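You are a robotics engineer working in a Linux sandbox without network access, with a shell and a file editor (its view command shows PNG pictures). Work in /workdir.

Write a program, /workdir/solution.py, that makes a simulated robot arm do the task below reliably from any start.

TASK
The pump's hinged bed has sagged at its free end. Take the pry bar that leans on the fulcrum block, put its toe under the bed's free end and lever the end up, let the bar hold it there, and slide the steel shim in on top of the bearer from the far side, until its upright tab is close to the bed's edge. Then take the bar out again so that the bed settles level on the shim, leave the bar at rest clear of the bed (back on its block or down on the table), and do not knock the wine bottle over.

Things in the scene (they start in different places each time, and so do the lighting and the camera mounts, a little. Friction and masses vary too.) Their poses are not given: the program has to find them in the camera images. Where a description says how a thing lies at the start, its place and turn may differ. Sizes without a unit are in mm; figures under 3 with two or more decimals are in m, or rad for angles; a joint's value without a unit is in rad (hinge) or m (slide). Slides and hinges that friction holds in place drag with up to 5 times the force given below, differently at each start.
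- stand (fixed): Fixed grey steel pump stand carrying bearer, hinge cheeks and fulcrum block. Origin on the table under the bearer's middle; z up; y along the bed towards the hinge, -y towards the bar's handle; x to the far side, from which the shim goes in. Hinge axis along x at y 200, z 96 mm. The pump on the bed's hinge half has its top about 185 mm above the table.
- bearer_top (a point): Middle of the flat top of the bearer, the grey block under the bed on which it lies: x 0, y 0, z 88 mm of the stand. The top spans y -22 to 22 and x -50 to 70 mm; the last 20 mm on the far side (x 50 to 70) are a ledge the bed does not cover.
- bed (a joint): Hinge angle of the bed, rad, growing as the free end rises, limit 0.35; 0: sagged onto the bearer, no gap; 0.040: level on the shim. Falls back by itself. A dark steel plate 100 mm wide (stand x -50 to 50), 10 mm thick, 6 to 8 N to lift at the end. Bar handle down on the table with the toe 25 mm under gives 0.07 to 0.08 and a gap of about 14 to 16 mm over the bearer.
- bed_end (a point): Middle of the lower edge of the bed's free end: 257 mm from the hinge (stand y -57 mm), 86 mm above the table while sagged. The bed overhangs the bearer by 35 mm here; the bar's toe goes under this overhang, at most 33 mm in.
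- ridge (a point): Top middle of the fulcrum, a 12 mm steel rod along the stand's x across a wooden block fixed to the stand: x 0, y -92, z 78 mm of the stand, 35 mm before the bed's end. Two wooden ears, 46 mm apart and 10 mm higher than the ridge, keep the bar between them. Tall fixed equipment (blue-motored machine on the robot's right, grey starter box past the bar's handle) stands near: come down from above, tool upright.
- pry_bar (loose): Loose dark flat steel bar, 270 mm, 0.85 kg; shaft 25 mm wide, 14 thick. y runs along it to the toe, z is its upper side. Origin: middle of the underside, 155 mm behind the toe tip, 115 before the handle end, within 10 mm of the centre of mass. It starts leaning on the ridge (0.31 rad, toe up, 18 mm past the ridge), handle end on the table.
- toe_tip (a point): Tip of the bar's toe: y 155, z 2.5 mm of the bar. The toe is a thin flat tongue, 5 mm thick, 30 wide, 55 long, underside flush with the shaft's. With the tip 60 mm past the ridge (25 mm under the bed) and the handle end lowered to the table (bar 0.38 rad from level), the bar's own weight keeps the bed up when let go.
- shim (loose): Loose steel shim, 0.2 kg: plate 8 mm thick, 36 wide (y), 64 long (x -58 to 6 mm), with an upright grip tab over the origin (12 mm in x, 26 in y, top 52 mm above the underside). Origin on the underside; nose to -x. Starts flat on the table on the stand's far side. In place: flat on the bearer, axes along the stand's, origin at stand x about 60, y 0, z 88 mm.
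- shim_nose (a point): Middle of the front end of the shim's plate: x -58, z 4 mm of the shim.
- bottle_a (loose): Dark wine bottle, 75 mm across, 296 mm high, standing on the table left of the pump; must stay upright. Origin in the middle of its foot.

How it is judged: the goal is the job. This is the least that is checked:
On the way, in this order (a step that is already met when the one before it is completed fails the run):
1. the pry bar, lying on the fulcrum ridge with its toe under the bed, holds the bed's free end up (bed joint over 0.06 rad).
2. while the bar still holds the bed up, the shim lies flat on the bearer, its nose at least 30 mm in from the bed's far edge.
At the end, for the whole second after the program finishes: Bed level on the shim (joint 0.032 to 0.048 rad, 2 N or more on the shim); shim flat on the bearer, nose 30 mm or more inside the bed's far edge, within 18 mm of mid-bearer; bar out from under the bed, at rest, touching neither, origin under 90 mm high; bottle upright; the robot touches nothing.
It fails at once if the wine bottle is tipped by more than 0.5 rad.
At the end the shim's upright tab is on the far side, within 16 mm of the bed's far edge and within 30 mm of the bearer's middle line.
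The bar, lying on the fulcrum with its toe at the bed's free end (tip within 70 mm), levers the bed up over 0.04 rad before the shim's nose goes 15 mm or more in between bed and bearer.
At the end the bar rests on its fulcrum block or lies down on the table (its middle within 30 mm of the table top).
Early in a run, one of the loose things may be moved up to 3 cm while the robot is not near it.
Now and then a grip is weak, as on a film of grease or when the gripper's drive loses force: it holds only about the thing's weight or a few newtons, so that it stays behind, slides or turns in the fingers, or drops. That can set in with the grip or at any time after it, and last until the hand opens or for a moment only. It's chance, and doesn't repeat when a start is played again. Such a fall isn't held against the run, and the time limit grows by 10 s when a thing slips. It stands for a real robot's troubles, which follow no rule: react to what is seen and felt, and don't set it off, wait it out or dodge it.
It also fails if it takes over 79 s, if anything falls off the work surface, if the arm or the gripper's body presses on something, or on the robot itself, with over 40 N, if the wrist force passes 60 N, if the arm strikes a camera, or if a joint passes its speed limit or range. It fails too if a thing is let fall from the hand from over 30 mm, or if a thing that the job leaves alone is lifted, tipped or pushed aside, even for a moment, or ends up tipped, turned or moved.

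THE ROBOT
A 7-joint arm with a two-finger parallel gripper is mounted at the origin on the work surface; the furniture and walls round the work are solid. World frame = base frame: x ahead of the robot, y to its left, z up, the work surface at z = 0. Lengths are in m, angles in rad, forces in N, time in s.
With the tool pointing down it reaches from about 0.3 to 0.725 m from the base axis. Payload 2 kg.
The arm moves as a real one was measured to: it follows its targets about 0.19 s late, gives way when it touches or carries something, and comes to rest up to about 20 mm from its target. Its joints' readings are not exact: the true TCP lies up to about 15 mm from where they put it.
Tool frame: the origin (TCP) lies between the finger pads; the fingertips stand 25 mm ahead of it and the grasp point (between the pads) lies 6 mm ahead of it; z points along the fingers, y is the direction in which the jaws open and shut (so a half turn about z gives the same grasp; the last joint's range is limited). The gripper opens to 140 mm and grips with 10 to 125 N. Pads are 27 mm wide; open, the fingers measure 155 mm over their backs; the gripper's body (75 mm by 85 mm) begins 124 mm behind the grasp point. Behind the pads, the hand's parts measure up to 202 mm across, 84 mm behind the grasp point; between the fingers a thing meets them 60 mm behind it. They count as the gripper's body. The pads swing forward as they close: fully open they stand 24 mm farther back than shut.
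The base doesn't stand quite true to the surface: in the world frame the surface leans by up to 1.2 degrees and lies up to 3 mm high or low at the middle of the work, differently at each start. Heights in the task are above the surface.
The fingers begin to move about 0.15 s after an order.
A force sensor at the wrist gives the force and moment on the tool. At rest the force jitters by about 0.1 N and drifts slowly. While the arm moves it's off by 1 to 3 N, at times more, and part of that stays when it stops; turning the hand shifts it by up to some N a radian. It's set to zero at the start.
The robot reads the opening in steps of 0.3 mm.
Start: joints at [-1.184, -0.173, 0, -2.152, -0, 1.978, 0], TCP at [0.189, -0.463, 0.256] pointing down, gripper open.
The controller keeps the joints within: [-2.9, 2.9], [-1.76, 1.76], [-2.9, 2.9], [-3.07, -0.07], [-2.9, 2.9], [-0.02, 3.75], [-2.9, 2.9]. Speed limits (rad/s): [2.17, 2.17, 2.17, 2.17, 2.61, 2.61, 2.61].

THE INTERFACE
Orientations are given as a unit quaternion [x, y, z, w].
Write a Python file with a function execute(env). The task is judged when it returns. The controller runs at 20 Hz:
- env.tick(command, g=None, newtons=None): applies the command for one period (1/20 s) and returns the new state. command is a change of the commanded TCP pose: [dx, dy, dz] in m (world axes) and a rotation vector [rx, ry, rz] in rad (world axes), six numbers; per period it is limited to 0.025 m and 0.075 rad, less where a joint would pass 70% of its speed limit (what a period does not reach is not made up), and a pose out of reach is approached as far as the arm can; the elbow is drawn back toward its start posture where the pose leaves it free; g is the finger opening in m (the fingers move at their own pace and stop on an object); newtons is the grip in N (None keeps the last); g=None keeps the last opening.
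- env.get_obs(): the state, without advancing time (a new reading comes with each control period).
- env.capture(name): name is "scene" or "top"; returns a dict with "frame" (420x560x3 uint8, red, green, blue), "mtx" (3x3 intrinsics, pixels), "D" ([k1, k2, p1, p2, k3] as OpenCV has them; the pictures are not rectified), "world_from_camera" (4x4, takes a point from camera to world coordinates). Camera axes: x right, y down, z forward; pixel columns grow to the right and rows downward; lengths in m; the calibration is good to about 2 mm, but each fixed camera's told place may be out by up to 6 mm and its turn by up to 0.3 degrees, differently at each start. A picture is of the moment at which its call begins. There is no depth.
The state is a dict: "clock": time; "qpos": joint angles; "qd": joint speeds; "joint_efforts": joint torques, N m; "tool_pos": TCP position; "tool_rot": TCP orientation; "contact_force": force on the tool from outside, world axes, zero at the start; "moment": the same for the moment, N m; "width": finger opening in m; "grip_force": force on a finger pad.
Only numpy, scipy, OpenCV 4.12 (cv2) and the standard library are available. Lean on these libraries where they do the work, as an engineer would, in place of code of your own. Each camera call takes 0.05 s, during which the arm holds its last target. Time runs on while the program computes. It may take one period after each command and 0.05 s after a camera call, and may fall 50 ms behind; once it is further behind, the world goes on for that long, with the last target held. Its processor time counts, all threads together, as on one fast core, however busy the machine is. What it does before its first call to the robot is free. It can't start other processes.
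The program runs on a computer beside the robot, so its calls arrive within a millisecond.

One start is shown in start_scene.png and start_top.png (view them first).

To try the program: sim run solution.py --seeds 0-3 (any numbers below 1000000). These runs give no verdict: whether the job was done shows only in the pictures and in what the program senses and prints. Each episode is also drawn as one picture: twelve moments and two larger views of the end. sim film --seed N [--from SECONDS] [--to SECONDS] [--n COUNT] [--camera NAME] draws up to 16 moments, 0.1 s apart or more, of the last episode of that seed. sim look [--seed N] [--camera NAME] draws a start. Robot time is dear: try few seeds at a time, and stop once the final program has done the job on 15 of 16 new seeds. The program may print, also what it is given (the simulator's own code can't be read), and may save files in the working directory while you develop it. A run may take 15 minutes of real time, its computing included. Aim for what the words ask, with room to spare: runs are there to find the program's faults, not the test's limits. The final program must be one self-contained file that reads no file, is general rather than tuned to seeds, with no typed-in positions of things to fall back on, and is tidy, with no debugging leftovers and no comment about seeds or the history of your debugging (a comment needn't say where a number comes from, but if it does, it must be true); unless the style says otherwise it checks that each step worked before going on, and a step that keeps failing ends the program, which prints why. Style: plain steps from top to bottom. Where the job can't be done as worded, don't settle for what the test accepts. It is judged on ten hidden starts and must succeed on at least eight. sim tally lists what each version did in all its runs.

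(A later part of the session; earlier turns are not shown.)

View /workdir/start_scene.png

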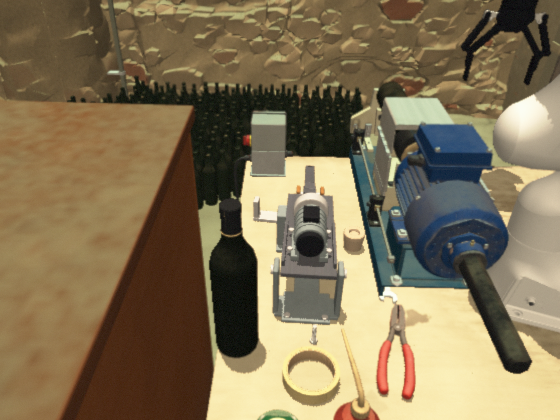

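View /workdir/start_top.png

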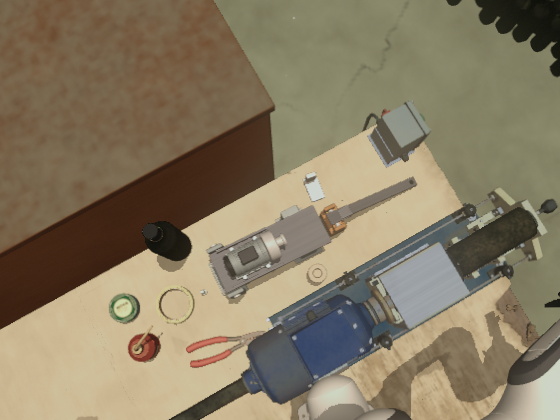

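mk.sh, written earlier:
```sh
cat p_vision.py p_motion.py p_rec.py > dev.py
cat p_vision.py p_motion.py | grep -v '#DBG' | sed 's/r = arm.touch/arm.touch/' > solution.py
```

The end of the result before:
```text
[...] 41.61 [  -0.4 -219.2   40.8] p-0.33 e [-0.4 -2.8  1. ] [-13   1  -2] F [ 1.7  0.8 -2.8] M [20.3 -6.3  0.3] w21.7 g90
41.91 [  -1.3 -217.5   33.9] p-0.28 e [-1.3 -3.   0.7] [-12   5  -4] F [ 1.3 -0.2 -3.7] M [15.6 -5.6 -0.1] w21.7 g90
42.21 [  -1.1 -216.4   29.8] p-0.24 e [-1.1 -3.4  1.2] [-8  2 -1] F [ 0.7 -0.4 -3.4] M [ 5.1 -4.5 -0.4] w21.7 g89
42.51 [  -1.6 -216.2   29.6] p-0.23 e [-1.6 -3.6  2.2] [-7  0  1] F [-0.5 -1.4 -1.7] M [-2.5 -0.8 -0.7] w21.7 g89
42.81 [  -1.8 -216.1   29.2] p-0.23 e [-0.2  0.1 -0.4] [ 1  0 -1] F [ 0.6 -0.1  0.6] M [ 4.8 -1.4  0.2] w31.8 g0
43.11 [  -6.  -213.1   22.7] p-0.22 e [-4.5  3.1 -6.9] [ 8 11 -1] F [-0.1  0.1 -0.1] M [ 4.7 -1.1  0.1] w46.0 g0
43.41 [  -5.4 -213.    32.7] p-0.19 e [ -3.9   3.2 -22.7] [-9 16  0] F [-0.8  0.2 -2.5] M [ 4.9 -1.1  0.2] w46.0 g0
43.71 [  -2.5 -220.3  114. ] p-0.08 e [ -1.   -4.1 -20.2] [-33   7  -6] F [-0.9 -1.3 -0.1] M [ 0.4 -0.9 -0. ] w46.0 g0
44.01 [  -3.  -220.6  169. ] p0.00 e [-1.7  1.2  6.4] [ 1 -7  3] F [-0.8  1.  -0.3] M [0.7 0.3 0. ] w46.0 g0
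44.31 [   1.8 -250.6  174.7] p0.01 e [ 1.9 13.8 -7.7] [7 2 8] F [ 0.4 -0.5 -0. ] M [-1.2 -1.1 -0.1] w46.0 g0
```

```bash
cd /workdir && cat p_motion.py && ls && cat mk.sh
```

```bash
cd /workdir && cat p_vision.py; sim tally
```

```text


# ---------------------------------------------------------------- arm

PERIOD, LAG_TICKS = 0.05, 4
# The hand frame lies between the shut fingertips: x across the jaws, z towards the wrist.
HAND_IN_TOOL = np.array([[0, -1, 0, 0], [-1, 0, 0, 0], [0, 0, -1, 25], [0, 0, 0, 1]], float)
TIP_HALF_X, TIP_HALF_Y = 7.5, 13.5
FORCE_LIMIT = 30.0                      # N
# A model of the arm: links (a and d in m, alpha in quarter turns), servo stiffness and damping
# (per joint, and per axis at the flange; SI units) and joint friction (N m).
LINKS = ((0, 0.333, 0), (0, 0, -1), (0, 0.316, 1), (0.0825, 0, 1),
         (-0.0825, 0.384, -1), (0, 0, 1), (0.088, 0.107, 1))
STIFFNESS = np.diag([40, 30, 50, 25, 35, 25, 10]), np.diag([400, 400, 400, 15, 15, 15])
DAMPING = np.diag([4, 6, 5, 5, 3, 2, 1]), np.diag([37, 37, 37, 2, 2, 2])
FRICTION = np.array([0.55, 0.95, 0.6, 1.0, 0.9, 0.7, 0.2])
TO_SI = np.repeat([0.001, 1.0], 3)


def difference(a, b):
    """Shift and rotation vector that take pose b to pose a."""
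    turn = Rotation.from_matrix(a[:3, :3] @ b[:3, :3].T).as_rotvec()
    return np.concatenate([a[:3, 3] - b[:3, 3], turn])


def displaced(T, change):
    out = T.copy()
    out[:3, 3] += change[:3]
    out[:3, :3] = Rotation.from_rotvec(change[3:]).as_matrix() @ T[:3, :3]
    return out


def drag_offset(joints, hand, velocity, error, load):
    """How far the command must lead the hand against joint friction, uneven damping and a load."""
    T, frames = np.eye(4), []
    for (a, d, alpha), angle in zip(LINKS, joints):
        T = T @ pose((a, 0, 0), pitch=alpha * np.pi / 2) @ pose((0, 0, d), angle)
        frames.append(T)
    axes, origins = np.array(frames)[:, :3, 2], np.array(frames)[:, :3, 3]
    at_hand, at_flange = (np.hstack([np.cross(axes, point - origins), axes]).T
                          for point in (hand[:3, 3] / 1000, origins[-1]))
    stiffness, damping = (own + at_flange.T @ flange @ at_flange for own, flange in (STIFFNESS, DAMPING))
    to_joints = np.linalg.pinv(at_hand) * TO_SI
    torque = (FRICTION * np.tanh(to_joints @ (velocity + 5 * error) / 0.015)
              + damping @ to_joints @ velocity + load * at_hand[2])
    return at_hand @ np.linalg.solve(stiffness, torque) / TO_SI - 0.085 * velocity


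class Arm:
    """Leads the hand along paths in `frame`, making up for its sag and joint friction."""

    def __init__(self, env, frame):
        self.env, self.frame = env, frame.copy()
        self.state = env.get_obs()
        self.command = self.measured() @ np.linalg.inv(HAND_IN_TOOL)
        self.goals = deque([self.measured()] * LAG_TICKS, LAG_TICKS)
        self.bias = np.zeros(6)
        self.load = 0.0                 # weight carried, N
        self.opening = self.newtons = None

    def measured(self):
        T = pose(1000 * np.asarray(self.state["tool_pos"]))
        T[:3, :3] = Rotation.from_quat(self.state["tool_rot"]).as_matrix()
        return T @ HAND_IN_TOOL

    @property
    def hand(self):
        return np.linalg.inv(self.frame) @ self.measured()

    @property
    def goal(self):
        return np.linalg.inv(self.frame) @ self.goals[-1]

    @property
    def force(self):
        return self.frame[:3, :3].T @ self.state["contact_force"]

    @property
    def width(self):
        return 1000 * self.state["width"]

    @property
    def firm(self):
        return self.state["grip_force"] > 0.5 * self.newtons

    def step(self, goal):
        """One control period; the hand is compared with its goal of one lag ago."""
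        goal, hand = self.frame @ goal, self.measured()
        error = difference(self.goals[0], hand)
        velocity = difference(goal, self.goals[-1]) / PERIOD
        self.goals.append(goal)
        clip, most = np.repeat([5.0, 0.025], 3), np.repeat([22.0, 0.08], 3)
        self.bias = np.clip(self.bias + 0.12 * np.clip(error, -clip, clip), -most, most)
        drag = drag_offset(self.state["qpos"], hand, velocity, error, self.load)
        lead = self.bias + 0.25 * error + drag
        change = difference(displaced(goal, lead) @ np.linalg.inv(HAND_IN_TOOL), self.command)
        change /= max(1, np.linalg.norm(change[:3]) / 24.5, np.linalg.norm(change[3:]) / 0.07)
        self.command = displaced(self.command, change)
        self.state = self.env.tick(change * TO_SI, self.opening, self.newtons)

    def follow(self, path, seconds, stop=None, eased=True):
        """Follow path(0..1). Returns False, and halts there, if stop() came true on the way."""
        ticks = max(1, round(seconds / PERIOD))
        biases = deque([self.bias], LAG_TICKS)
        for u in np.arange(1, ticks + 1) / ticks:
            self.step(path(u * u * (3 - 2 * u) if eased else u))
            biases.append(self.bias)
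            overload = np.linalg.norm(self.force) > FORCE_LIMIT
            if overload or (stop and stop()):
                self.goals.extend([self.measured()] * LAG_TICKS)
                self.bias = biases[0]
                self.step(self.goal)
                if overload and not stop:
                    raise Failed("the hand ran into something")
                return False
        return True

    def move(self, target, speed=250.0, stop=None):
        """Straight move at a mean speed in mm/s."""
        start = self.goal
        change = difference(target, start)
        distance = np.linalg.norm(change[:3])
        seconds = max(distance / speed, np.sqrt(distance / 250), np.linalg.norm(change[3:]) / 0.6)
        return self.follow(lambda u: displaced(start, u * change), seconds, stop)

    def descend(self, target):
        """Slow move in among things; False if the fingers land on one."""
        free = self.force

        def bumped():
            return np.linalg.norm(self.force - free) > 8

        return self.move(target, 100, bumped) and self.wait(0.2, bumped)

    def wait(self, seconds, stop=None):
        goal = self.goal
        return self.follow(lambda u: goal, seconds, stop)

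    def settle(self, tolerance=1.5, seconds=1.2):
        """Wait until the hand has come to its goal."""
        self.wait(0.2)
        for _ in range(round(seconds / PERIOD)):
            error = difference(self.goal, self.hand)
            if np.linalg.norm(error[:3]) < tolerance and np.linalg.norm(error[3:]) < 0.012:
                break
            self.wait(PERIOD)

    def touch(self, direction, travel, speed=25.0, newtons=4.0):
        """Feel along a direction; returns where the hand met something, or None."""
        start, free = self.goal, self.force

        def met():
            return (free - self.force) @ direction > newtons

        missed = (self.follow(lambda u: pose(u * travel * direction) @ start, travel / speed, met, False)
                  and self.wait(0.3, met))
        return None if missed else self.hand[:3, 3]

    def jaws(self, opening, newtons=None):
        """Order an opening; the fingers move while the arm goes on."""
        self.opening, self.newtons = opening / 1000, newtons or self.newtons

    def grip(self, thickness, newtons):
        """Close on a thing; True if it is between the pads and firmly held."""
        self.jaws(0, newtons)
        self.wait(0.7)
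        return -5 < self.width - thickness < 3 and self.firm

    def release(self, opening):
        self.load = 0.0
        self.jaws(opening)
        self.wait(0.45)

    def rise(self, height):
        """Go straight up to a height, turning the hand upright."""
        goal = self.goal
        yaw = np.arctan2(goal[1, 0], goal[0, 0])
        self.move(pose((goal[0, 3], goal[1, 3], max(height, goal[2, 3])), yaw))


# ---------------------------------------------------------------- steps

TRIES = 4
TRAVEL_Z = 335.0                        # over the machine between start and stand
CLEAR_Z = 160.0                         # over the raised bed and the shim on the bearer
OVER_LEDGE = pose((85, -5, 175))        # from here the top camera sees the bar's handle
OVER_BAR = pose((0, -270, 185))         # from here it sees toe, bed and shim
BAR_GRIP = np.array([0.0, 2.0, -12.0])  # fingertips in the bar's frame
BAR_GRIP_PITCH = -0.15                  # the hand leans away from the starter box, rad
BAR_OPENING = 46.0
REACH_IN, REACH_OUT = 66.0, 24.0        # toe tip past the ridge
REACH_HOLDS = 60.0                      # from here on the toe holds the bed high enough
REACH_CLEAR = 31.0                      # up to here the toe is out from under the bed
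BAR_WEIGHT = 8.3                        # N
BED_UP = 0.066                          # bed angle that leaves the shim room, rad
TAB_GRIP_Z = 33.0                       # fingertips over the shim's underside: clears the raised bed
SHIM_HOME_X = 60.0


def register_hand(arm):
    """Touch bed and ledge with the shut fingers, and shift arm.frame to agree."""
    def correct(axis, direction, expected):
        arm.settle(3)
        found = arm.touch(direction, 55, 30)
        if found is None:
            raise Failed("the stand was not felt where it was seen")
        arm.frame = arm.frame @ pose(axis * (found @ axis - expected))

    arm.jaws(0, 40)
    arm.rise(TRAVEL_Z)
    arm.move(pose((15, -24, TRAVEL_Z)), 290)
    arm.move(pose((15, -24, bed_top(-24) + 26)))
    correct(Z, -Z, bed_top(-24 + TIP_HALF_Y))

    beside, low = LEDGE_X + TIP_HALF_X, BEARER_Z - 9
    arm.rise(bed_top(0) + 14)
    arm.move(pose((beside + 26, 0, bed_top(0) + 14)))
    arm.move(pose((beside + 26, 0, low)))
    correct(X, -X, beside)

    before = -LEDGE_Y - TIP_HALF_Y
    arm.move(pose((beside + 10, 0, low)))
    arm.move(pose((beside + 10, before - 26, low)))
    arm.move(pose((LEDGE_X - 1, before - 26, low)))
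    correct(Y, Y, before)
    arm.move(pose(-10 * Y) @ arm.goal)


def withdraw(arm):
    """Go where the arm leaves toe, bed and shim in view."""
    arm.rise(CLEAR_Z)
    arm.move(OVER_BAR)
    arm.wait(0.15)


def look_at_bar(arm, cameras):
    """Find the bar from two hand positions, since the arm always hides a part of it."""
    arm.rise(CLEAR_Z)
    arm.move(OVER_LEDGE)
    arm.wait(0.15)
    handle_view = cameras.view("top")
    withdraw(arm)
    return find_bar([handle_view, cameras.view("top")])


def grip_bar(arm, bar):
    """Take the bar near its centre of mass. Returns the wrist force before, or None."""
    grasp = pose(apply(bar_pose(*bar), BAR_GRIP), bar[1], BAR_GRIP_PITCH)
    arm.jaws(BAR_OPENING)
    arm.move(grasp @ pose(65 * Z))
    if not arm.descend(grasp):
        return None
    arm.settle(2)
    empty = arm.force
    return empty if arm.grip(BAR_WIDTH, 90) else None


def shift_bar(arm, bar, empty, clear_reach, dip, reach):
    """Tip the gripped bar to pitch `dip` at `clear_reach`, slide it to `reach` and lay it down."""
    lying = np.append(bar, leaning_pitch(bar[2]))
    # The jaws centre and align the bar; along the pads it stays as it lay.
    held_at = apply(np.linalg.inv(bar_pose(*lying)), arm.hand[:3, 3]) * (0, 1, 1)
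    in_hand = pose(held_at, pitch=BAR_GRIP_PITCH - lying[3])

    def dropped():
        return arm.width < BAR_WIDTH - 8

    def blocked():
        return dropped() or abs((arm.force - empty)[1]) > 12

    def pressing(newtons):
        return lambda: dropped() or (arm.force - empty)[2] > newtons

    def lead(start, end, seconds, stop):
        return (arm.follow(lambda u: bar_pose(*(start + u * (end - start))) @ in_hand, seconds, stop)
                and arm.wait(0.2, stop))

    arm.load = BAR_WEIGHT
    tipped, slid = np.array([0, 0, clear_reach, dip]), np.array([0, 0, reach, dip])
    moved = lead(lying, tipped, 1.5, blocked)
    if moved:
        # A bar that floats above the ridge would meet the bed's end, so feel for the ridge.
        if (arm.force - empty)[2] < -0.7 * BAR_WEIGHT:
            print('  ridge', arm.force - empty, arm.hand[:3, 3])  #DBG
            arm.touch(-Z, 14, 20, 2)
            in_hand = pose(-Z * (bar_pose(*tipped) @ in_hand - arm.goal)[2, 3]) @ in_hand
        print('  ridge', arm.force - empty, arm.hand[:3, 3])  #DBG
        moved = lead(tipped, slid, 1.1, blocked)
    if dropped():
        print("the bar slipped out of the fingers")
        return False
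    if not moved:
        print("the bar caught on something")
        slid = tipped
        arm.move(bar_pose(*tipped) @ in_hand, 40, dropped)
    lead(slid, np.append(slid[:3], leaning_pitch(slid[2])), 2.0, pressing(8))
    # Hand its weight over to table and ridge before letting go.
    arm.load = 0.0
    lowered = arm.goal
    arm.follow(lambda u: pose(-15 * u * Z) @ lowered, 1.0, pressing(-2), eased=False)
    return moved


def move_bar(arm, bar, clear_reach, dip, reach):
    """One try at shifting the bar, ending with the hand out of the way; True if it slid freely."""
    empty = grip_bar(arm, bar)
    if empty is None:
        print("no firm grip on the bar")
    slid_freely = empty is not None and shift_bar(arm, bar, empty, clear_reach, dip, reach)
    arm.release(BAR_OPENING)
    withdraw(arm)
    return slid_freely


def grip_shim(arm, shim):
    """Take the tab across its thickness. On the table the plate is first felt for its height."""
    x, y, z, yaw = shim
    arm.jaws(40)
    arm.move(pose((x, y, CLEAR_Z), yaw))
    if z < BEARER_Z:
        arm.move(pose((x, y, z + 68), yaw))
        plate = arm.touch(-Z, 20) if arm.descend(pose((x, y, PLATE_THICKNESS + 10), yaw)) else None
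        print('  plate', plate)  #DBG
        if plate is None:
            return False
        arm.move(pose((x, y, plate[2] - PLATE_THICKNESS + TAB_GRIP_Z), yaw))
    elif not arm.descend(pose((x, y, z + TAB_GRIP_Z), yaw)):
        return False
    arm.settle()
    return arm.grip(TAB_THICKNESS, 50)


def insert_shim(arm, shim):
    """Carry the gripped shim to the ledge and slide it in; True if it was felt to go home."""
    x, y, z, _ = shim
    slide_z = BEARER_Z + TAB_GRIP_Z + 0.5
    route = []

    def dropped():
        return arm.width < TAB_THICKNESS - 6

    def against(axis, newtons):
        free = arm.force
        return lambda: dropped() or (arm.force - free) @ axis > newtons

    def weakening():
        """The grip fails while the table is still the nearest place to set the shim down."""
        over_table = arm.hand[1, 3] < -55 or arm.hand[2, 3] < slide_z
        return dropped() or (over_table and not arm.firm)

    def set_down(way):
        if all(arm.move(place, 150, dropped) for place in way):
            arm.touch(-Z, 30)

    if z < BEARER_Z:
        # It is lifted close beside the stand, well away from the table's edge.
        nose_on_ledge = BED_EDGE_X + SHIM_NOSE + 6
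        clear_x = nose_on_ledge + 3 if y < -55 else LEDGE_X + SHIM_NOSE + 7
        low, high = arm.goal[2, 3] + 12, slide_z + 15
        route = [pose((clear_x, y, low)), pose((clear_x, y, high)), pose((nose_on_ledge + 2, 0, high))]
        if not all(arm.move(place, 150, weakening) for place in route):
            set_down([pose((*arm.goal[:2, 3], low))])
            return False
        # A shim that has slid down in the fingers meets the ledge early.
        arm.move(pose((nose_on_ledge, 0, slide_z)), 30, against(Z, 4))
        arm.settle(2.5)
        print('  ledge', arm.goal[:3, 3], arm.hand[:3, 3], arm.force)  #DBG
        slide_z = arm.goal[2, 3]

    blocked = against(X, 10)
    if arm.move(pose((SHIM_HOME_X, 0, slide_z)), 40, blocked):
        arm.wait(0.45, blocked)
    print('  in', arm.hand[:3, 3], arm.force)  #DBG
    if dropped():
        return False
    if route and arm.hand[0, 3] > LEDGE_X + 5:
        # Let go here, it would tip off the ledge.
        set_down([pose((nose_on_ledge + 2, 0, slide_z))] + route[::-1])
        return False
    home = arm.hand[0, 3] < SHIM_HOME_X + 4.5
    arm.move(pose(-2 * Z) @ arm.goal)
    return home


def lever_bed_up(arm, cameras):
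    """Put the toe under the bed and leave the bar holding it up."""
    bar = look_at_bar(arm, cameras)
    for _ in range(TRIES):
        if bar is None:
            raise Failed("the bar does not lie on the ridge")
        toe_is_under = bar[2] > 36 and (cameras.bed_is_hidden or cameras.bed_angle() > 0.015)
        slid_freely = move_bar(arm, bar, bar[2] if toe_is_under else min(bar[2], 26), -0.10, REACH_IN)
        angle = cameras.bed_angle()
        if angle > BED_UP and not cameras.bed_is_hidden:
            print(f"bed levered to {angle:.3f} rad")
            return
        # The bottle can hide the bed's corners. A toe that went all the way under lifts it, though.
        bar = look_at_bar(arm, cameras)
        if slid_freely and bar is not None and bar[2] > REACH_HOLDS:
            print(f"bed levered up, by the bar's place: tip {bar[2]:.0f} past the ridge")
            cameras.bed_is_hidden = True
            return
    raise Failed("the bar does not hold the bed up")


def place_shim(arm, cameras):
    """Get the shim home on the bearer. Returns where the bar was last seen."""
    bar, felt_home = None, False
    for attempt in range(TRIES + 1):
        shim = cameras.shim_on_table()
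        if shim is None:
            shim = cameras.shim_on_bearer()
            # Against the ledge the shim shows poorly, so touch decides unless sight disagrees.
            if felt_home and (shim is None or (shim[0] < SHIM_HOME_X + 4.5 and abs(shim[1]) < 12)):
                seen = "" if shim is None else f", tab seen at x {shim[0]:.1f}, y {shim[1]:.1f}"
                print("shim is in" + seen)
                return bar
        if shim is None:
            raise Failed("the shim lies flat neither on the table nor on the bearer")
        if attempt == TRIES:
            raise Failed("the shim does not go in")
        if bar is not None and bar[2] < REACH_HOLDS - 4:
            lever_bed_up(arm, cameras)
        felt_home = grip_shim(arm, shim) and insert_shim(arm, shim)
        if not felt_home:
            print("the shim was missed, slipped or caught on something")
        arm.release(38)
        bar = look_at_bar(arm, cameras)


def take_bar_out(arm, cameras, bar):
    """Let the bed down onto the shim and leave the bar leaning on its block."""
    for _ in range(TRIES):
        if bar is None:
            raise Failed("the bar does not lie on the ridge")
        move_bar(arm, bar, bar[2], 0.06, REACH_OUT)
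        bar = find_bar([cameras.view("top")])
        if bar is None or bar[2] > REACH_CLEAR:
            bar = look_at_bar(arm, cameras)
        if bar is None or bar[2] <= REACH_CLEAR:
            print("bar is off the ridge" if bar is None else f"bar is out, tip {bar[2]:.0f} past the ridge")
            return
    raise Failed("the bar does not come out")


def check_level(cameras):
    if cameras.bed_is_hidden:
        print("done, but the bed's angle could not be read")
        return
    angle = cameras.bed_angle()
    if abs(angle - BED_LEVEL) > 0.012:
        raise Failed(f"the bed has settled at {angle:.3f} rad, which is not level")
    print(f"done: the bed rests on the shim at {angle:.3f} rad")


def execute(env):
    try:
        cameras = Cameras(env)
        arm = Arm(env, cameras.stand)
        register_hand(arm)
        lever_bed_up(arm, cameras)
        bar = place_shim(arm, cameras)
        take_bar_out(arm, cameras, bar)
        check_level(cameras)
    except Failed as reason:
        print("stopped:", reason)
a1.py
chk.py
data
dev.py
exp1.py
grab.py
idn.py
keys.txt
lg.py
mk.sh
o.txt
p_motion.py
p_rec.py
p_vision.py
pics
reg.py
sh.py
solution.py
start_scene.png
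start_top.png
sur.py
tri.py
tune.py
tv.py
tv2.py
v.py
v2.py
vis.py
cat p_vision.py p_motion.py p_rec.py > dev.py
cat p_vision.py p_motion.py | grep -v '#DBG' | sed 's/r = arm.touch/arm.touch/' > solution.py
```

```text
"""Lever the pump bed up with the pry bar, slide the shim in, take the bar out again.

Things are found by fitting their outlines to the camera pictures. The hand is
registered to the stand by touch, and all motions are planned in the stand's frame.
Lengths in this file are in mm unless a name or comment says otherwise.
"""
from collections import deque
from itertools import product

import cv2
import numpy as np
from scipy.optimize import minimize
from scipy.spatial.transform import Rotation

X, Y, Z = np.eye(3)

# Stand frame.
HINGE = np.array([0.0, 200.0, 96.0])
BED_LEVEL = 0.04                        # bed angle when it lies on the shim, rad
BED_EDGE_X, BED_THICKNESS = 50.0, 10.0
LEDGE_X, LEDGE_Y, BEARER_Z = 70.0, 22.0, 88.0
ROD, ROD_RADIUS = np.array([0.0, -92.0, 72.0]), 6.0
BEARER_BOX = ((-50, -22, 0), (70, 22, 88))
BLOCK_BOX = ((-33, -107, 0), (33, -77, 88))
BED_BOX = ((-50, -257, 0), (50, 0, 10))  # about the hinge

# Bar frame and shim frame.
BAR_TIP, BAR_LENGTH, BAR_WIDTH = 155.0, 270.0, 25.0
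BAR_BOXES = (((-12.5, -115, 0), (12.5, 100, 14)), ((-15, 100, 0), (15, 155, 5)))
SHIM_NOSE, TAB_THICKNESS, PLATE_THICKNESS = 58.0, 12.0, 8.0
SHIM_BOXES = (((-58, -18, 0), (6, 18, 8)), ((-6, -13, 8), (6, 13, 52)))


class Failed(Exception):
    """A step cannot be done; the message says why."""


# ---------------------------------------------------------------- geometry

def pose(xyz=(0, 0, 0), yaw=0.0, pitch=0.0):
    """4x4 pose: turned by yaw about z, then by pitch about its own x."""
    c, s, cp, sp = np.cos(yaw), np.sin(yaw), np.cos(pitch), np.sin(pitch)
    T = np.eye(4)
    T[:3, :3] = [[c, -s * cp, s * sp], [s, c * cp, -c * sp], [0, sp, cp]]
    T[:3, 3] = xyz
    return T


def apply(T, points):
    return np.asarray(points, float) @ T[:3, :3].T + T[:3, 3]


def bed_pose(angle):
    return pose(HINGE, pitch=BED_LEVEL - angle)


def bed_top(y):
    """Height of the sagged bed's upper side."""
    return HINGE[2] + BED_THICKNESS - BED_LEVEL * (HINGE[1] - y)


def leaning_pitch(reach):
    """Pitch of the bar on the ridge with its handle end on the table."""
    behind = BAR_LENGTH - reach
    return np.arcsin(ROD[2] / np.hypot(behind, ROD_RADIUS)) + np.arctan2(ROD_RADIUS, behind)


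def bar_pose(side, yaw, reach, pitch=None):
    """The bar lying on the ridge at x = side, its tip `reach` past the ridge."""
    if pitch is None:
        pitch = leaning_pitch(reach)
    return pose(ROD + side * X, yaw, pitch) @ pose((0, reach - BAR_TIP, ROD_RADIUS))


# ---------------------------------------------------------------- vision

class View:
    """One picture. Points are given in `frame` (a pose in the camera's world)."""

    def __init__(self, shot, frame=np.eye(4)):
        self.rgb = shot["frame"]
        self.K, self.D = np.array(shot["mtx"], float), np.array(shot["D"], float)
        camera = np.array(shot["world_from_camera"], float)
        camera[:3, 3] *= 1000
        self.camera = np.linalg.inv(frame) @ camera
        self.to_camera = np.linalg.inv(self.camera)
        r, g, b = cv2.split(self.rgb.astype(np.float32) + 4)
        # Steel is less warm in colour than wood, in shadow as in light.
        self.warmth = cv2.GaussianBlur(np.log((r + g) / (2 * b)), (0, 0), 0.6)
        self.light = np.log(cv2.GaussianBlur((r + g + b) / 3, (0, 0), 0.6))

    def project(self, points):
        local = apply(self.to_camera, points)
        uv, _ = cv2.projectPoints(local.reshape(-1, 3), np.zeros(3), np.zeros(3), self.K, self.D)
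        return uv.reshape(local.shape[:-1] + (2,))

    def locate(self, uv, z):
        """The point at height z that is seen at pixel uv."""
        ray = cv2.undistortPoints(np.reshape(uv, (1, 1, 2)).astype(float), self.K, self.D)
        ray = self.camera[:3, :3] @ np.append(ray, 1)
        return self.camera[:3, 3] + ray * (z - self.camera[2, 3]) / ray[2]

    def hull(self, T, box):
        """The corners of a box that bound it in the picture, and their pixels."""
        corners = np.array(list(product(*zip(*box))), float)
        uv = self.project(apply(T, corners)).astype(np.float32)
        order = cv2.convexHull(uv, returnPoints=False).ravel()
        return corners[order], uv[order]

    def hide(self, T, box):
        """Leave the pixels that a box covers out of all fits."""
        mask = np.zeros(self.light.shape, np.uint8)
        cv2.fillConvexPoly(mask, np.round(self.hull(T, box)[1]).astype(np.int32), 1)
        self.warmth[mask > 0] = self.light[mask > 0] = np.nan

    def edges(self, T, segments):
        """Sample (start, end, inner point) segments: points and outward pixel normals."""
        points, normals = [], []
        for segment in segments:
            a, b, inner = self.project(apply(T, segment))
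            length = np.linalg.norm(b - a)
            if length < 2:
                continue
            normal = np.array([b[1] - a[1], a[0] - b[0]]) / length
            along = (np.arange(int(length)) + 0.5) / int(length)
            points += [np.add(segment[0], u * np.subtract(segment[1], segment[0])) for u in along]
            normals += [normal * np.sign(normal @ (a - inner))] * len(along)
        return np.array(points), np.array(normals)

    def silhouette(self, T, boxes):
        """The edges that a thing made of boxes shows against its background."""
        hulls = [self.hull(T, box) for box in boxes]
        points, normals = self.edges(T, [(a, b, corners.mean(0)) for corners, _ in hulls
                                         for a, b in zip(corners, np.roll(corners, 1, 0))])
        outside = self.project(apply(T, points)) + normals
        free = [all(cv2.pointPolygonTest(uv, tuple(p), False) < 0 for _, uv in hulls)
                for p in outside]
        return points[free], normals[free]

    def contrast(self, T, edges, warm=1.0, bright=0.0, shifts=np.zeros((1, 2))):
        """How much warmer and brighter it is outside the edges than inside, per pixel shift."""
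        points, normals = edges
        uv = self.project(apply(T, points)) + shifts[:, None]
        outer, inner = (uv + normals).astype(np.float32), (uv - normals).astype(np.float32)
        score = 0.0
        for image, weight, scale in ((self.warmth, warm, 0.12), (self.light, bright, 0.3)):
            if weight:
                step = (cv2.remap(image, outer, None, cv2.INTER_LINEAR)
                        - cv2.remap(image, inner, None, cv2.INTER_LINEAR))
                score = score + weight * np.nan_to_num(np.tanh(step / scale)).mean(1)
        return score


def refine(score, start, steps):
    """Climb to the nearest maximum of score; returns (score, parameters)."""
    start, n = np.asarray(start, float), len(start)
    simplex = np.vstack([np.zeros(n), np.eye(n)])
    best = minimize(lambda u: -float(score(start + u * steps)[0]), simplex[0], method="Nelder-Mead",
                    options=dict(initial_simplex=simplex, xatol=0.05, fatol=0.002))
    return -best.fun, start + best.x * steps


def best_of(fits):
    return max(fits, key=lambda fit: fit[0], default=(0.0, None))


def orange_blobs(view, saturation):
    """Middles (pixels) of the orange patches that could be the fulcrum block."""
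    hsv = cv2.cvtColor(view.rgb, cv2.COLOR_RGB2HSV)
    orange = cv2.inRange(hsv, (5, saturation, 60), (19, 255, 255))
    orange = cv2.morphologyEx(orange, cv2.MORPH_CLOSE, np.ones((5, 5), np.uint8))
    _, _, stats, centres = cv2.connectedComponentsWithStats(orange)
    areas = stats[:, cv2.CC_STAT_AREA]
    return centres[(areas > 100) & (areas < 900)]


def find_stand(view):
    """The stand's pose, from the outline of bed and ledge beside the orange fulcrum block."""
    middle = (0, 0, BEARER_Z)
    outline = [(a, b, middle) for a, b in (
        ((50, -54, 96), (50, -36, 97)), ((50, 46, 100), (50, 62, 100)),
        ((50, 70, 108), (50, 170, 112)), ((70, -19, 88), (70, 19, 88)),
        ((-50, -54, 86), (-50, -30, 87)), ((-50, 70, 91), (-50, 170, 95)),
        ((-47, -57, 96), (47, -57, 96)), ((56, -22, 88), (68, -22, 88)))]
    shifts = np.array(list(product(range(-4, 5), repeat=2)), float)

    def fit_beside(block):
        rough = []
        for yaw in np.arange(-np.pi / 2, np.pi / 2, 0.05):
            T = pose(apply(pose(block * (1, 1, 0), yaw), (0, 85, 0)), yaw)
            edges = view.edges(T, outline)
            scores = view.contrast(T, edges, shifts=shifts)
            at = view.locate(view.project(apply(T, middle)) + shifts[scores.argmax()], BEARER_Z)
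            rough.append((scores.max(), (edges, (at[0], at[1], yaw))))
        edges, start = best_of(rough)[1]
        return refine(lambda q: view.contrast(pose((q[0], q[1], 0), q[2]), edges, bright=0.3),
                      start, (2, 2, 0.02))

    # Haze and the light's colour change how saturated the block looks.
    fits = []
    for saturation in (115, 95, 140, 80):
        fits += [fit_beside(view.locate(blob, ROD[2])) for blob in orange_blobs(view, saturation)]
        score, q = best_of(fits)
        if score > 0.65:
            break
    if score < 0.45:
        raise Failed("the stand is not to be seen")
    return pose((q[0], q[1], 0), q[2])


def find_bar(views):
    """(side, yaw, reach) of the bar on the ridge, or None; each top view shows a part of it."""
    typical = bar_pose(0, 0, 40)
    outline = views[0].silhouette(typical, BAR_BOXES)
    ends = np.abs(outline[0][:, 1] - 20) > 134
    ends = outline[0][ends], outline[1][ends]
    for view in views:
        view.hide(bed_pose(0), BED_BOX)

    def sides_score(q):
        return sum(view.contrast(bar_pose(*q), outline, bright=0.4) for view in views)

    def score(q):
        return sides_score(q) + 0.3 * sum(view.contrast(bar_pose(*q), ends, bright=0.6)
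                                          for view in views)

    lines = product(np.arange(-8, 9, 4), np.arange(-0.2, 0.21, 0.02), [40])
    side, yaw, _ = max(lines, key=sides_score)
    start = max(((side, yaw, reach) for reach in range(0, 72, 2)), key=score)
    fit, bar = refine(score, start, (2, 0.01, 2))
    print('  bar', round(fit, 2), bar)  #DBG
    return bar if fit > 0.35 * len(views) else None


def find_shim(view, height, xs, ys, yaws):
    """Best fit of the shim lying flat at a height, searched from the given places and turns."""
    places = np.array(list(product(xs, ys, [height])), float)
    middle = places.mean(0)
    shifts = view.project(places) - view.project(middle)

    def model(T):
        # The tab's top is brighter than its upright face.
        return (view.silhouette(T, SHIM_BOXES),
                view.edges(T, [((-6, -11, 52), (-6, 11, 52), (0, 0, 52))]))

    def score(T, outline, tab, **more):
        return view.contrast(T, outline, **more) + view.contrast(T, tab, 0, -0.25, **more)

    rough = []
    for yaw in yaws:
        T = pose(middle, yaw)
        scores = score(T, *model(T), shifts=shifts)
        rough.append((scores.max(), (*places[scores.argmax(), :2], yaw)))
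    fits = []
    for _, start in sorted(rough, reverse=True)[:3]:
        parts = model(pose((*start[:2], height), start[2]))
        fits.append(refine(lambda q: score(pose((*q[:2], height), q[2]), *parts),
                           start, (2, 2, 0.05)))
    return best_of(fits)


class Cameras:
    """Both fixed cameras; what they find is given in the stand's frame."""

    # The corners of the bed's free end, which the scene camera sees on either side of the pump.
    # The end edges show the rise best and count twice.
    BED_CORNERS = ([((x * 32, -257, 10), (x * 49, -257, 10), (0, -200, 10)) for x in (-1, 1, -1, 1)]
                   + [((x * 50, -255, 10), (x * 50, -225, 10), (0, -200, 10)) for x in (-1, 1)])

    def __init__(self, env):
        self.env = env
        self.stand = find_stand(View(env.capture("top")))
        # The bed is still sagged, so what it seems off by is the cameras' disagreement.
        view = self.view("scene")
        self.corners = view.edges(bed_pose(0), self.BED_CORNERS)
        shifts = np.array(list(product(np.arange(-10, 10.1, 0.25), repeat=2)))
        self.shift = shifts[[view.contrast(bed_pose(0), self.corners, 1, 0.7, shifts).argmax()]]
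        self.sagged = self.seeming_angle(view)
        self.bed_is_hidden = False

    def view(self, camera):
        return View(self.env.capture(camera), self.stand)

    def seeming_angle(self, view):
        angles = np.arange(-0.02, 0.12, 0.002)
        scores = np.concatenate([view.contrast(bed_pose(angle), self.corners, 1, 0.7, self.shift)
                                 for angle in angles])
        return np.average(angles, weights=np.maximum(scores - scores.max() + 0.25, 0))

    def bed_angle(self):
        return self.seeming_angle(self.view("scene")) - self.sagged

    def shim_on_table(self):
        """(x, y, z, yaw) of the shim if it lies flat on the table, or None."""
        view = self.view("top")
        for T, box in ((bed_pose(0.06), BED_BOX), (pose(), BEARER_BOX), (pose(), BLOCK_BOX)):
            view.hide(T, box)
        score, q = find_shim(view, 0, np.arange(70, 220, 3), np.arange(-200, 80, 3),
                             np.arange(-1.5, 1.51, 0.15))
        print('  on table', round(score, 2), q)  #DBG
        return np.insert(q, 2, 0) if score > 0.6 else None

    def shim_on_bearer(self):
        """(x, y, z, yaw) of the shim if it shows on the bearer, or None."""
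        view = self.view("top")
        view.hide(bed_pose(0.06), BED_BOX)
        score, q = find_shim(view, BEARER_Z, np.arange(54, 116, 2), np.arange(-24, 25, 2),
                             np.arange(-0.3, 0.31, 0.1))
        print('  on bearer', round(score, 2), q)  #DBG
        return np.insert(q, 2, BEARER_Z) if score > 0.33 else None
versions 1-2: 9 runs
version 3, grab.py: 20 runs, on seeds 8-27; peak wrist force 0 N, highest fall 0 mm, largest shift of a thing to be left alone 0 mm
version 4, dev.py: 1 runs, on seeds 0; peak wrist force 10 N, highest fall 0 mm, largest shift of a thing to be left alone 0 mm
version 5, dev.py: 4 runs, on seeds 1-4; peak wrist force 11 N, highest fall 0 mm, largest shift of a thing to be left alone 0 mm
version 6, dev.py: 12 runs, on seeds 5-16; peak wrist force 19 N, highest fall 0 mm, largest shift of a thing to be left alone 0 mm
version 7, dev.py: 7 runs, on seeds 1-6,8; peak wrist force 10 N, highest fall 586 mm, largest shift of a thing to be left alone 0 mm
version 8, dev.py: 5 runs, on seeds 7-8,20,23,25; peak wrist force 10 N, highest fall 95 mm, largest shift of a thing to be left alone 0 mm
version 9, dev.py: 2 runs, on seeds 9-10; peak wrist force 9 N, highest fall 0 mm, largest shift of a thing to be left alone 0 mm
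version 10, dev.py: 3 runs, on seeds 9-10,13; peak wrist force 11 N, highest fall 0 mm, largest shift of a thing to be left alone 0 mm
version 11, solution.py: 16 runs, on seeds 100-115; peak wrist force 13 N, highest fall 0 mm, largest shift of a thing to be left alone 0 mm
version 12, solution.py: 17 runs, on seeds 111,200-215; peak wrist force 18 N, highest fall 0 mm, largest shift of a thing to be left alone 0 mm
version 13, dev.py: 1 runs, on seeds 200; peak wrist force 17 N, highest fall 0 mm, largest shift of a thing to be left alone 0 mm
version 14, dev.py: 1 runs, on seeds 200; peak wrist force 14 N, highest fall 0 mm, largest shift of a thing to be left alone 0 mm
The program as it stands hasn't run.
```

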